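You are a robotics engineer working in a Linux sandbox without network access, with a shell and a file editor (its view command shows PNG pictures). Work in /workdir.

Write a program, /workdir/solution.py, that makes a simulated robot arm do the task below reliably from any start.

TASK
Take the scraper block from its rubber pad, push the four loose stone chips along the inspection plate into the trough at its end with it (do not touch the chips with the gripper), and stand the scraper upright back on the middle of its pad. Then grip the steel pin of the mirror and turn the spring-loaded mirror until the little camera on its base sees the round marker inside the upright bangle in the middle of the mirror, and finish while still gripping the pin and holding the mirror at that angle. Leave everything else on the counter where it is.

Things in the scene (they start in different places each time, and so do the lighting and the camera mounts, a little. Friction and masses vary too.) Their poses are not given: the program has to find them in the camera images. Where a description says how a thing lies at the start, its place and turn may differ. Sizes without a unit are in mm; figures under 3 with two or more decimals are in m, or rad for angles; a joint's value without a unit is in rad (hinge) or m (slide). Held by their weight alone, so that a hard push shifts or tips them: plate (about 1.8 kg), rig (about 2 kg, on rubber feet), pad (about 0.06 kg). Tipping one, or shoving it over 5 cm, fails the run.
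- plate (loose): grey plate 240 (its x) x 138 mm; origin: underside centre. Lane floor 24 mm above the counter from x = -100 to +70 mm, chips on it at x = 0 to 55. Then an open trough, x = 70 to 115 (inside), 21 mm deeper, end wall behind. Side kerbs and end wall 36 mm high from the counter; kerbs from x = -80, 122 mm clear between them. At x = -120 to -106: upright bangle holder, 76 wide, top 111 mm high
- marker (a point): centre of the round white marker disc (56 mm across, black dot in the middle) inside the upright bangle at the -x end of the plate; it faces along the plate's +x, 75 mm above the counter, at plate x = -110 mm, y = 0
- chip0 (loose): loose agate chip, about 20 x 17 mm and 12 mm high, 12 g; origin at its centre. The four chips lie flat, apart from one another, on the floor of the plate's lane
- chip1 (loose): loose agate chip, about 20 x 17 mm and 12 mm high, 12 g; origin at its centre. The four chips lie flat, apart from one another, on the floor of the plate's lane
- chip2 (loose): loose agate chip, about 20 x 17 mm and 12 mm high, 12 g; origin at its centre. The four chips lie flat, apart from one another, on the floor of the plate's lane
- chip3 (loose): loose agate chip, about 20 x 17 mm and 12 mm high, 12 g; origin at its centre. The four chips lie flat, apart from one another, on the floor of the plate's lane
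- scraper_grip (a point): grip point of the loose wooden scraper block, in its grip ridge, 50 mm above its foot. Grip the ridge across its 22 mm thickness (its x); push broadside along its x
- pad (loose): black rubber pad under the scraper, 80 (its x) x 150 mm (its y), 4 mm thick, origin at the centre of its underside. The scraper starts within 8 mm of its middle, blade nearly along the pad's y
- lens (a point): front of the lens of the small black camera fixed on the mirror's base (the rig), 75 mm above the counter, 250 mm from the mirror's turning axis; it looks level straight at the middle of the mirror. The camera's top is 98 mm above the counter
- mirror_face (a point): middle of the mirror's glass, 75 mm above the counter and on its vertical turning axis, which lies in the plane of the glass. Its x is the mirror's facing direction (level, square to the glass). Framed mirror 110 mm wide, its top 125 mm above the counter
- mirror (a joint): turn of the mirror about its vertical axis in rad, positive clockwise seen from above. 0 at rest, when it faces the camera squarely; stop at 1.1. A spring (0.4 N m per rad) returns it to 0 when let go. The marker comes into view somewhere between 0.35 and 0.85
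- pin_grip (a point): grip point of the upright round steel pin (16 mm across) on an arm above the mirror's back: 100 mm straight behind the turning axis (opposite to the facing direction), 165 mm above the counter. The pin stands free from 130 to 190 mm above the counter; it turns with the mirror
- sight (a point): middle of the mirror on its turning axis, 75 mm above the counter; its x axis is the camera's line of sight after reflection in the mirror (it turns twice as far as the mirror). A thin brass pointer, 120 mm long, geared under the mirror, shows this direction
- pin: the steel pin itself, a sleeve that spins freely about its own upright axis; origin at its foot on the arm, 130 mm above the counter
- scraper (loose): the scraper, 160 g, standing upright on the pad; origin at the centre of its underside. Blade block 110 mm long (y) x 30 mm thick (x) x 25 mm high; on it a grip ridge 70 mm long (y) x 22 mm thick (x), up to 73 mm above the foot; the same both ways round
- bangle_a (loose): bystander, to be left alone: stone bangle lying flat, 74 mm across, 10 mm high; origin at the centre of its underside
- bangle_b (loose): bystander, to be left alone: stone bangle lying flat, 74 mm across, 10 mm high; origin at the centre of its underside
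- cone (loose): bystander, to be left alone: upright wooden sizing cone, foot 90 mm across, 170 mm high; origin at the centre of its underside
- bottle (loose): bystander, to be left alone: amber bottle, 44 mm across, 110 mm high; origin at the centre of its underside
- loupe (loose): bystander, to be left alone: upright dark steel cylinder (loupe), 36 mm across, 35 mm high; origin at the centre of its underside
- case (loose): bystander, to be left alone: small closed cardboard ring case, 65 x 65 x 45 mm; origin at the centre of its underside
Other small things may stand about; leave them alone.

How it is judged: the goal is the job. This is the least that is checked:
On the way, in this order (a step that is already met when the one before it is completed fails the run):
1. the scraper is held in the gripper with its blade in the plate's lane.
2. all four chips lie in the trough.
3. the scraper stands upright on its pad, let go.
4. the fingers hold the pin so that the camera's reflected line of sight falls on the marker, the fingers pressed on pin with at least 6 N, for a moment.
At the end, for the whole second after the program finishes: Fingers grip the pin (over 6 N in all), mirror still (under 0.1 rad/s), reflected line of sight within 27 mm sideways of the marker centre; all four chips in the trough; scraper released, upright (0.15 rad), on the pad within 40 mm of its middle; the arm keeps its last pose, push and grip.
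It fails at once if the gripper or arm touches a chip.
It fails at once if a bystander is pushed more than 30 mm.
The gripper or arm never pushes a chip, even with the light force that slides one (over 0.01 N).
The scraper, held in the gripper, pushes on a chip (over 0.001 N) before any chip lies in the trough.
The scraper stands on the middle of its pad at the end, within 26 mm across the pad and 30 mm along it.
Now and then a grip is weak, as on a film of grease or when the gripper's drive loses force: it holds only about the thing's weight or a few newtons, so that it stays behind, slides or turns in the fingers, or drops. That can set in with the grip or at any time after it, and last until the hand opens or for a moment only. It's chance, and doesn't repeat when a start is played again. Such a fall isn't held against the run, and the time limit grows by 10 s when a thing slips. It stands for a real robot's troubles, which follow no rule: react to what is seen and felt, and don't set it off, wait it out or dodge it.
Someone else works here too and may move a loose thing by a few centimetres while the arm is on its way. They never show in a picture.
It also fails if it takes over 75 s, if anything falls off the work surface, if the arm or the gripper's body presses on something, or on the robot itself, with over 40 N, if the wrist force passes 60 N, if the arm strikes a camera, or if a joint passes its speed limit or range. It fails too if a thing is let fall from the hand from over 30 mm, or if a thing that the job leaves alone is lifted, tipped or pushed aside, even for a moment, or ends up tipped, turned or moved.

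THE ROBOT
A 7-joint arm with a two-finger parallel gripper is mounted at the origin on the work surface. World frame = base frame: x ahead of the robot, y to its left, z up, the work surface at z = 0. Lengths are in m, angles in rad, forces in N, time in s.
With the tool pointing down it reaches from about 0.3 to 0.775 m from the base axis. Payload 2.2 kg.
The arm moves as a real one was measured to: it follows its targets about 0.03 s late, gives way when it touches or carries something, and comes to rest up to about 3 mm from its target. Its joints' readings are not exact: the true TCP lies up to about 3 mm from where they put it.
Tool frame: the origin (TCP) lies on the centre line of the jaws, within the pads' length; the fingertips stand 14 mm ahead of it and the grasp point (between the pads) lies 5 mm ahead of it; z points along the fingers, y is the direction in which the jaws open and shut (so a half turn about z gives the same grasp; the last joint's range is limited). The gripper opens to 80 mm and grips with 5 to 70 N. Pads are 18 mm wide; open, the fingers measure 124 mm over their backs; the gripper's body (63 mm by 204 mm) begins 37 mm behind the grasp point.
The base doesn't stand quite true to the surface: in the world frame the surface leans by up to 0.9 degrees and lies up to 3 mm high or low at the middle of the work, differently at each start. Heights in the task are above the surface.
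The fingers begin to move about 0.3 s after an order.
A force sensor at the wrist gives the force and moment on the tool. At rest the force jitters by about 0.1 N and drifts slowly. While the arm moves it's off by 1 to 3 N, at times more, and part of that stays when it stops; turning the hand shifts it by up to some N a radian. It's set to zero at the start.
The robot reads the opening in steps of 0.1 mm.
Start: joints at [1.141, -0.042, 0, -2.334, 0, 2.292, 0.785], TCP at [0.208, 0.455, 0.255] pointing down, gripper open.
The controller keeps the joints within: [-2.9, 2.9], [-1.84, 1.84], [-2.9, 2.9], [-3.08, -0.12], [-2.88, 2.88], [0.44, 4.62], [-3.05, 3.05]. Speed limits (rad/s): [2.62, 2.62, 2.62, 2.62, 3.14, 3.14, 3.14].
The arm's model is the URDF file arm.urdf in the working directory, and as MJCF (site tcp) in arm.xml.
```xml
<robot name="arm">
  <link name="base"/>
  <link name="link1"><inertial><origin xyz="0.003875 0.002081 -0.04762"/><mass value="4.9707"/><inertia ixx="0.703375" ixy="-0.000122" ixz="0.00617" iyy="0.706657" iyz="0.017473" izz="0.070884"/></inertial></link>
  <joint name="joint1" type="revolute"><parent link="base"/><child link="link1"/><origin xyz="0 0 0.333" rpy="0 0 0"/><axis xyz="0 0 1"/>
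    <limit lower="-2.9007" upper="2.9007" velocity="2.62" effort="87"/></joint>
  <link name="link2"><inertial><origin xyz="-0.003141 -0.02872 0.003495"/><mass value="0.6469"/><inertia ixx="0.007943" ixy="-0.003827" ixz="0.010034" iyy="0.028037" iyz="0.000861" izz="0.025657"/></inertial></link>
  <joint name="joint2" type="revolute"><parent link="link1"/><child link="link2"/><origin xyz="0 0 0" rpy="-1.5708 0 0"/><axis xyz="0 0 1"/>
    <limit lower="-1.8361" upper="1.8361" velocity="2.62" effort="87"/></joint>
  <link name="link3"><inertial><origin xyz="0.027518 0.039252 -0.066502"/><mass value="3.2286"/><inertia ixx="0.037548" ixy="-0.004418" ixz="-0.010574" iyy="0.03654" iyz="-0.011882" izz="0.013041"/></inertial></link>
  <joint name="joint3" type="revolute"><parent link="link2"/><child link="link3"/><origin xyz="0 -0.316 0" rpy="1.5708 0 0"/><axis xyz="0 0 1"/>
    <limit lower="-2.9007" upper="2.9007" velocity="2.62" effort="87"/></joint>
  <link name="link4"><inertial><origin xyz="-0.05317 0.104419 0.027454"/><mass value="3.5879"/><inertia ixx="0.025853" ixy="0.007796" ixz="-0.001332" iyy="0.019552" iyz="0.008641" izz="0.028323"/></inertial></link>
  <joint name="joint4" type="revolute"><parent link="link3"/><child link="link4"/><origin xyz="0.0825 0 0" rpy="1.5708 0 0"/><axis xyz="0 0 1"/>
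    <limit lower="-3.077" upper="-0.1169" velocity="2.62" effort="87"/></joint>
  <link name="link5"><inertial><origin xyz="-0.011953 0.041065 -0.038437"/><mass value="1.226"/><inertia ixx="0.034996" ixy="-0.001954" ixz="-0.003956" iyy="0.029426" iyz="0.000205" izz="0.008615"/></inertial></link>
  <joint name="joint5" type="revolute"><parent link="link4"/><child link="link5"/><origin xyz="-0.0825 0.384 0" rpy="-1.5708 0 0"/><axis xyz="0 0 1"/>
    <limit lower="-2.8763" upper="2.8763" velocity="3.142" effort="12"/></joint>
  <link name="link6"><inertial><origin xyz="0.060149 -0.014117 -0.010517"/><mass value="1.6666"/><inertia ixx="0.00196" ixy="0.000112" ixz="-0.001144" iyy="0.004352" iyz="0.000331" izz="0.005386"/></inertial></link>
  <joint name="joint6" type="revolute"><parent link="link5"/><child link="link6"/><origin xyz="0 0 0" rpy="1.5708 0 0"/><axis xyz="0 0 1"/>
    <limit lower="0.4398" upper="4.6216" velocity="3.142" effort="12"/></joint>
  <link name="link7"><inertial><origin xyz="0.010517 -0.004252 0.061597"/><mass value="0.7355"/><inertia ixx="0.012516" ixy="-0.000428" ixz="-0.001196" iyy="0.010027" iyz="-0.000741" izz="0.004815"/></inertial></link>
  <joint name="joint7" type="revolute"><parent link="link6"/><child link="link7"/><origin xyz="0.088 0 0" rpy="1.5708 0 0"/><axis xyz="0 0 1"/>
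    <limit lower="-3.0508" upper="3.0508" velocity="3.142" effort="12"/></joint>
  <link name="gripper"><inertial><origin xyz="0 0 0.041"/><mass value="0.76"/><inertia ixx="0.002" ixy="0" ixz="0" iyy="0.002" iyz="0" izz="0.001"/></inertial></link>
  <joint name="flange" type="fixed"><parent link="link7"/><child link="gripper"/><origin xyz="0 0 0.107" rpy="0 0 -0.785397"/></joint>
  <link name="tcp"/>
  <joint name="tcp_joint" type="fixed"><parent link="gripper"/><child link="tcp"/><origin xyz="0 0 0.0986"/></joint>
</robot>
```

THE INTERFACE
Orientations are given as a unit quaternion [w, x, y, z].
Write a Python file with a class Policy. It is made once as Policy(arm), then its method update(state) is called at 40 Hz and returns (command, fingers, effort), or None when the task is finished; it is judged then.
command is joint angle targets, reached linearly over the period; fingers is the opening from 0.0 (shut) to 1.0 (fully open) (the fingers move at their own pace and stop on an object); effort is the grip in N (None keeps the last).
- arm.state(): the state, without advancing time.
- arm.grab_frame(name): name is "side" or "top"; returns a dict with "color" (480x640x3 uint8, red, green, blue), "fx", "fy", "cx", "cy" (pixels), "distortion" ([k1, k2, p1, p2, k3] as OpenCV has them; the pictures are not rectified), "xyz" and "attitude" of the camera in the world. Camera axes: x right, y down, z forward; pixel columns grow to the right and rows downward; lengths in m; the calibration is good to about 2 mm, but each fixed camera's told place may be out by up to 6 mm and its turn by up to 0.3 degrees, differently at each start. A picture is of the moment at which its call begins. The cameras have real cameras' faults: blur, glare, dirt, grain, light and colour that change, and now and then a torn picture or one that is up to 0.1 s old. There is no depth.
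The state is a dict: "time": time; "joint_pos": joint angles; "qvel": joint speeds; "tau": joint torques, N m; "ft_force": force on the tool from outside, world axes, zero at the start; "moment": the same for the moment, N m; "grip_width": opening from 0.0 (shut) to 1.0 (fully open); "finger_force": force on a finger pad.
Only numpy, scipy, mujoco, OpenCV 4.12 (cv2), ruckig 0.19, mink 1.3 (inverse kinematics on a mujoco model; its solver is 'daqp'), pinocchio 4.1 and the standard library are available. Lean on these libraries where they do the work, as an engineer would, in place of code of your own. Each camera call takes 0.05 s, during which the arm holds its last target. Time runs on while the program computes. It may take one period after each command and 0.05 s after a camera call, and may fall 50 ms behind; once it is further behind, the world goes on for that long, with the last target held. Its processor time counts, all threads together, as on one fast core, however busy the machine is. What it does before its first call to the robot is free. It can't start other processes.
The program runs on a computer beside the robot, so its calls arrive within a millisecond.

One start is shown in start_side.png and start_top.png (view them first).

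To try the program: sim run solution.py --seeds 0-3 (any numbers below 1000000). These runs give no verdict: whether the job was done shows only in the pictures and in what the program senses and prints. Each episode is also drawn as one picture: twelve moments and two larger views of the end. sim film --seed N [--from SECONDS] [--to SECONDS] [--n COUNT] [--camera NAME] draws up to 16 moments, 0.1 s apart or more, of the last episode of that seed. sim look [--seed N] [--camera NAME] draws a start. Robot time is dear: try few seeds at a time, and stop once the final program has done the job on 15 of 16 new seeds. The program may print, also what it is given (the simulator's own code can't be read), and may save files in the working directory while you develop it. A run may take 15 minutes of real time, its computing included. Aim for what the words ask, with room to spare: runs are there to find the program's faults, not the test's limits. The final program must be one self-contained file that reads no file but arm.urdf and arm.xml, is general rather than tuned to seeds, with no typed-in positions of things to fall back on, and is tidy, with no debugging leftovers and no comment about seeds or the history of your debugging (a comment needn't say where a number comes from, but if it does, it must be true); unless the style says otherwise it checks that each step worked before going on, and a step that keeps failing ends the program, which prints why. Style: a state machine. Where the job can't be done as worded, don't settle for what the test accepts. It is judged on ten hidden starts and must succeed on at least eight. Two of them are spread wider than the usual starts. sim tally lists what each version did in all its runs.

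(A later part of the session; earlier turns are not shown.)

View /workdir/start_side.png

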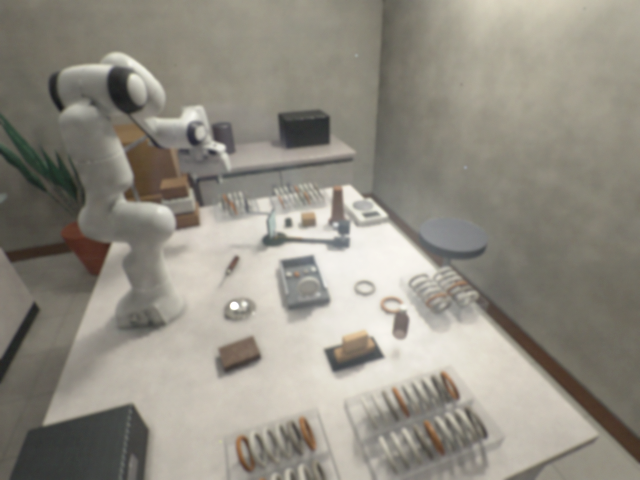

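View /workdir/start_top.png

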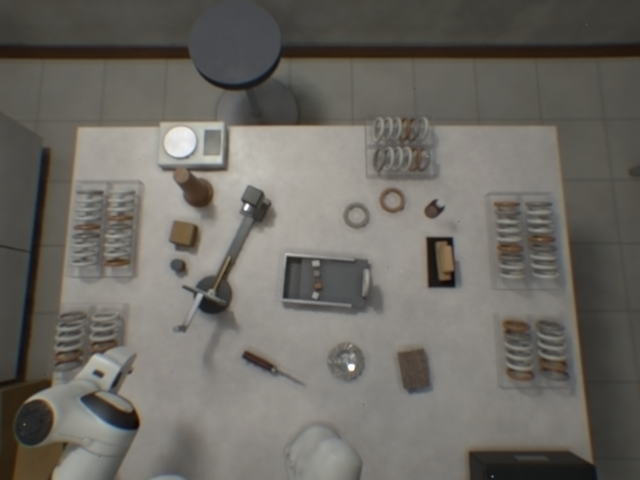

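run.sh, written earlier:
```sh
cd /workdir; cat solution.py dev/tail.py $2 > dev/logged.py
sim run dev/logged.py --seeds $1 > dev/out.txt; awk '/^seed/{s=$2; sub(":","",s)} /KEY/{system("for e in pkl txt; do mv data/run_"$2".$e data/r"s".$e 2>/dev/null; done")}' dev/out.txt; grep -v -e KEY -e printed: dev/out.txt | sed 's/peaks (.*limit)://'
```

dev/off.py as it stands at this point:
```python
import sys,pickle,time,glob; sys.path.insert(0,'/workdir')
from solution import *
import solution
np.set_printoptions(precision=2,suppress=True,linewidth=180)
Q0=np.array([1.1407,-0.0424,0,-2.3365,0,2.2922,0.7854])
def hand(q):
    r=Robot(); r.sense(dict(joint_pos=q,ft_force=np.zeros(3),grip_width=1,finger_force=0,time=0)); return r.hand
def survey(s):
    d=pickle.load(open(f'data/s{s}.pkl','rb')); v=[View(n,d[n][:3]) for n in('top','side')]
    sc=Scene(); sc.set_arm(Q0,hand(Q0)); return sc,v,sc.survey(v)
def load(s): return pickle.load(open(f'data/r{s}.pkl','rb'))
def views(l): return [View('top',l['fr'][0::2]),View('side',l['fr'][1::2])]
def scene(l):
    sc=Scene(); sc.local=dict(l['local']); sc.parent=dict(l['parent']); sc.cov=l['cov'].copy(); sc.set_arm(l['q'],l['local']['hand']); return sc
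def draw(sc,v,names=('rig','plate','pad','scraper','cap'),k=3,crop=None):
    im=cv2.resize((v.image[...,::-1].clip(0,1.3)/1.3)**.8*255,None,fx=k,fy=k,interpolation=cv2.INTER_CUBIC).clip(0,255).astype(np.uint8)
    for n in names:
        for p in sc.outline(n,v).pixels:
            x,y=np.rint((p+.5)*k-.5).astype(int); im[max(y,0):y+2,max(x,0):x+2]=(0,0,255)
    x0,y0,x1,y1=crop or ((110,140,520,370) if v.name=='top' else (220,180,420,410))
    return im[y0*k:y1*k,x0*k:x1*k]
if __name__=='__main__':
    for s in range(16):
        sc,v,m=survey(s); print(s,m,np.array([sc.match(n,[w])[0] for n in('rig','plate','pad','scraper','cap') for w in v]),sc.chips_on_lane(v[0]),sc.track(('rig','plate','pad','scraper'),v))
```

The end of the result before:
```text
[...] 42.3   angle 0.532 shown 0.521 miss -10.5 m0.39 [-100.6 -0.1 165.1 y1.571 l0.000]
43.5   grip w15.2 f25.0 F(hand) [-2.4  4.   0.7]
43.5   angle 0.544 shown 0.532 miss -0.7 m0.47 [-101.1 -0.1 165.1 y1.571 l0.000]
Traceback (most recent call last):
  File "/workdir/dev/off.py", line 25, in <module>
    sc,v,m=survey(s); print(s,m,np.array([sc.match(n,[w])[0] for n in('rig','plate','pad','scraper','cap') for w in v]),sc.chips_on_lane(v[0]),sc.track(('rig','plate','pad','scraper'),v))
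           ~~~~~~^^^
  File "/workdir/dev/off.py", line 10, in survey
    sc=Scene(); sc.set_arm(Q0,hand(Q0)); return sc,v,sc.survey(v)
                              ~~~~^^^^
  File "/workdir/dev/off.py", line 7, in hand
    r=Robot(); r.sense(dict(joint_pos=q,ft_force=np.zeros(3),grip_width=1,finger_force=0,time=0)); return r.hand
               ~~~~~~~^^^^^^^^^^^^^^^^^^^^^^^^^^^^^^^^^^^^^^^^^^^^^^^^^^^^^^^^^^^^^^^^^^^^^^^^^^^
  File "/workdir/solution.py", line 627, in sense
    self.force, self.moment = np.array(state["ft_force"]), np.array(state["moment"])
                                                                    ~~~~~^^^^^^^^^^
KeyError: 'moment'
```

```bash
cd /workdir; export OPENBLAS_NUM_THREADS=1; sed -i 's/grip_width=1,/grip_width=1,moment=np.zeros(3),/' dev/off.py; python3 dev/off.py && bash dev/run.sh 3-8 && grep -E "touch|angle|grip|True|FAIL" data/r[3-8].txt
```

```text
0 [] [ 0.79  0.92  0.89  0.94  0.97  0.91  0.91  0.79 -0.06  0.  ] True []
1 [] [0.94 0.95 0.92 0.63 0.98 0.94 0.91 0.87 0.29 0.  ] True []
2 [] [0.97 0.87 0.97 0.76 0.97 0.89 0.92 0.76 0.06 0.  ] True []
3 [] [0.95 0.86 0.86 0.67 0.98 0.92 0.94 0.87 0.12 0.  ] True []
4 [] [0.92 0.94 0.95 0.87 0.99 0.8  0.84 0.79 0.2  0.  ] True []
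5 [] [0.94 0.83 0.93 0.92 0.97 0.91 0.93 0.69 0.08 0.  ] True []
6 [] [0.94 0.94 0.96 0.69 0.99 0.96 0.91 0.85 0.21 0.  ] True []
7 [] [0.92 0.91 0.94 0.8  0.98 0.93 0.91 0.72 0.27 0.  ] True []
8 [] [0.94 0.93 0.96 0.58 0.99 0.97 0.7  0.9  0.15 0.  ] True []
9 [] [ 0.93  0.88  0.89  0.79  0.98  0.89  0.87  0.71 -0.1   0.  ] True []
10 [] [0.95 0.96 0.94 0.85 0.99 0.96 0.93 0.92 0.21 0.  ] True []
11 [] [0.93 0.95 0.89 0.84 0.95 0.94 0.77 0.83 0.29 0.  ] True []
12 [] [0.94 0.95 0.98 0.68 0.98 0.96 0.74 0.94 0.56 0.  ] True []
13 [] [ 0.93  0.93  0.95  0.95  0.98  0.95  0.88  0.83 -0.03  0.  ] True []
14 [] [0.94 0.91 0.89 0.36 0.98 0.96 0.75 0.82 0.63 0.  ] True []
15 [] [0.95 0.95 0.94 0.6  0.98 0.97 0.7  0.87 0.46 0.  ] True []
seed 3: ran (40.48 s, 3.2 s of it while the program computed)
   {'wrist_N': 7.19, 'joint_speed': 0.51}; upsets: ['rig was moved 25 mm at 2.0 s']
    Done: the pointer aims 1 mm from the marker's centre.
seed 4: ran (36.57 s, 2.19 s of it while the program computed)
   {'wrist_N': 5.08, 'joint_speed': 0.54}
    Done: the pointer aims 5 mm from the marker's centre.
seed 5: ran (37.02 s, 2.27 s of it while the program computed)
   {'wrist_N': 9.21, 'joint_speed': 0.62}
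    Done: the pointer aims 3 mm from the marker's centre.
seed 6: ran (36.7 s, 2.3 s of it while the program computed)
   {'wrist_N': 6.86, 'joint_speed': 0.52}
    Done: the pointer aims 3 mm from the marker's centre.
seed 7: ran (39.26 s, 2.41 s of it while the program computed)
   {'wrist_N': 8.13, 'joint_speed': 0.57}
    Done: the pointer aims 1 mm from the marker's centre.
seed 8: ran (41.69 s, 2.44 s of it while the program computed)
   {'wrist_N': 7.77, 'joint_speed': 0.61}; upsets: ['rig was moved 16 mm at 30.1 s']
    31.6 GRIP_PIN: the mirror has been moved; trying again
    Done: the pointer aims 3 mm from the marker's centre.
seed 3 drawn, picture: /workdir/pics/film_33_3.png
seed 4 drawn, picture: /workdir/pics/film_33_4.png
seed 5 drawn, picture: /workdir/pics/film_33_5.png
seed 6 drawn, picture: /workdir/pics/film_33_6.png
seed 7 drawn, picture: /workdir/pics/film_33_7.png
seed 8 drawn, picture: /workdir/pics/film_33_8.png
6 run
data/r3.txt:6.5   touch -3.3
data/r3.txt:9.9   grip w21.4 f49.9 F(hand) [ 0.5  0.2 -0.8]
data/r3.txt:14.9   touch -1.8
data/r3.txt:23.4   touch -0.3
data/r3.txt:29.2   look True rig [-26.9 201.4 -0.1 y-0.533 l0.000] d[-14.   22.4  -0.1] m0.92 plate [-41.7 -117.1 -0.0 y1.599 l0.000] d[-0.9  0.9  0. ] m0.77 pad [75.3 -311.0 0.0 y1.544 l0.000] d[-0.7  0.8  0. ] m0.96 scraper [75.5 -311.6 3.9 y1.543 l0.002] d[0. 0. 0.] m0.91 cap [ 1.  -1.4 -0.5]
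data/r3.txt:34.1   grip w15.2 f25.0 F(hand) [-0.4  0.3 -0.2]
data/r3.txt:36.4   grip w15.2 f25.0 F(hand) [-2.4  1.6 -0.7]
data/r3.txt:36.4   angle 0.532 want 0.532 (0.166 s0.143) (0.140 s0.013) [-101.1 -0.1 164.8 y1.571 l0.000] hand [-101.9 -0.2 164.3 y1.568 l0.001]
data/r3.txt:37.8   grip w15.2 f25.0 F(hand) [-2.6  2.   0. ]
data/r3.txt:37.8   angle 0.608 want 0.533 (-0.010 s0.137) (-0.026 s0.014) [-102.3 -0.1 164.8 y1.571 l0.000] hand [-101.7 8.4 163.8 y1.494 l0.001]
data/r3.txt:39.1   grip w15.2 f25.0 F(hand) [-2.9  1.   0.6]
data/r3.txt:39.1   angle 0.598 want 0.533 (0.006 s0.141) (-0.012 s0.015) [-102.5 -0.1 164.8 y1.571 l0.000] hand [-101.5 7.3 163.3 y1.504 l0.003]
data/r4.txt:6.2   touch 3.0
data/r4.txt:9.7   grip w21.4 f49.9 F(hand) [-0.8  0.9 -0.2]
data/r4.txt:14.8   touch -1.7
data/r4.txt:23.3   touch -1.2
data/r4.txt:31.7   grip w15.2 f25.0 F(hand) [ 0.8 -0.9  0. ]
data/r4.txt:34.0   grip w15.2 f25.0 F(hand) [-1.6  0.7  0.5]
data/r4.txt:34.0   angle 0.535 want 0.535 (-0.006 s0.118) (0.036 s0.010) [-99.9 -0.3 164.6 y1.571 l0.001] hand [-100.3 -0.6 164.6 y1.570 l0.002]
data/r4.txt:35.3   grip w15.2 f25.0 F(hand) [-1.7  1.3  0.9]
data/r4.txt:35.3   angle 0.548 want 0.536 (-0.044 s0.092) (0.008 s0.009) [-100.2 -0.3 164.6 y1.571 l0.001] hand [-100.0 1.2 164.4 y1.557 l0.002]
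data/r5.txt:6.4   touch -1.0
data/r5.txt:9.9   grip w21.4 f50.0 F(hand) [ 0.1  1.5 -0.4]
data/r5.txt:14.9   touch -0.9
data/r5.txt:23.5   touch -0.2
data/r5.txt:32.2   grip w15.2 f25.0 F(hand) [-1.  -0.  -0.2]
data/r5.txt:34.4   grip w15.2 f25.0 F(hand) [-1.9  1.3 -1.4]
data/r5.txt:34.4   angle 0.461 want 0.461 (0.130 s0.096) (0.114 s0.004) [-100.8 -0.1 164.3 y1.570 l0.002] hand [-100.6 -0.4 163.1 y1.571 l0.003]
data/r5.txt:35.7   grip w15.2 f25.0 F(hand) [-2.8  0.8 -1.5]
data/r5.txt:35.7   angle 0.520 want 0.461 (-0.002 s0.049) (-0.008 s0.005) [-101.7 -0.1 164.3 y1.570 l0.002] hand [-100.3 6.9 161.9 y1.511 l0.005]
data/r6.txt:6.5   touch 0.5
data/r6.txt:9.9   grip w21.4 f50.0 F(hand) [ 0.4  0.4 -0.3]
data/r6.txt:14.8   touch -0.4
data/r6.txt:23.2   touch -0.1
data/r6.txt:31.5   grip w15.2 f25.0 F(hand) [-1.2  1.4  0.5]
data/r6.txt:34.0   grip w15.2 f25.0 F(hand) [-3.3  2.1 -0.3]
data/r6.txt:34.0   angle 0.621 want 0.621 (0.042 s0.143) (0.050 s0.011) [-100.4 -0.1 164.5 y1.570 l0.001] hand [-100.8 -0.5 163.8 y1.570 l0.001]
data/r6.txt:35.3   grip w15.2 f25.0 F(hand) [-3.1  1.9 -0.4]
data/r6.txt:35.3   angle 0.644 want 0.621 (-0.006 s0.155) (-0.004 s0.011) [-101.1 -0.1 164.5 y1.570 l0.001] hand [-100.6 2.6 163.2 y1.547 l0.002]
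data/r7.txt:6.5   touch -1.0
data/r7.txt:10.1   grip w21.4 f49.9 F(hand) [ 1.   0.4 -0.4]
data/r7.txt:15.2   touch -0.4
data/r7.txt:24.1   touch -0.3
data/r7.txt:32.8   grip w15.2 f25.0 F(hand) [-0.2  1.2  0.2]
data/r7.txt:35.3   grip w15.2 f25.0 F(hand) [-3.3  2.  -0.3]
data/r7.txt:35.3   angle 0.622 want 0.622 (0.120 s0.167) (0.072 s0.018) [-100.8 -0.1 164.3 y1.571 l0.001] hand [-101.2 -0.5 163.5 y1.570 l0.002]
data/r7.txt:36.7   grip w15.2 f25.0 F(hand) [-3.3  1.8  0. ]
data/r7.txt:36.7   angle 0.665 want 0.622 (-0.004 s0.217) (-0.026 s0.017) [-101.6 -0.1 164.3 y1.571 l0.001] hand [-101.0 4.8 162.8 y1.527 l0.003]
data/r7.txt:38.0   grip w15.2 f25.0 F(hand) [-3.1  1.3  0.6]
data/r7.txt:38.0   angle 0.655 want 0.622 (0.018 s0.193) (-0.020 s0.017) [-101.7 -0.1 164.3 y1.571 l0.001] hand [-100.8 4.1 162.2 y1.537 l0.006]
data/r8.txt:6.5   touch 0.2
data/r8.txt:10.0   grip w21.4 f49.9 F(hand) [-1.7 -0.2 -0.1]
data/r8.txt:15.1   touch -1.3
data/r8.txt:23.7   touch -0.3
data/r8.txt:31.6   look True rig [56.6 134.7 -0.0 y-0.476 l0.000] d[ 8.1 13.  -0. ] m0.94 cap [ 0.5 -0.8  0. ]
data/r8.txt:31.6 FAIL the mirror has been moved
data/r8.txt:36.5   grip w15.2 f25.0 F(hand) [ 1.3 -1.7  0.2]
data/r8.txt:39.0   grip w15.2 f25.0 F(hand) [-1.7  0.7 -1.1]
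data/r8.txt:39.0   angle 0.634 want 0.634 (0.066 s0.119) (0.084 s0.012) [-101.3 0.1 164.9 y1.570 l0.000] hand [-101.7 -0.2 164.6 y1.569 l0.001]
data/r8.txt:40.4   grip w15.2 f25.0 F(hand) [-2.   0.7 -0.8]
data/r8.txt:40.4   angle 0.674 want 0.634 (-0.024 s0.130) (0.006 s0.010) [-101.8 0.1 164.9 y1.570 l0.000] hand [-101.6 4.7 164.2 y1.529 l0.001]
```

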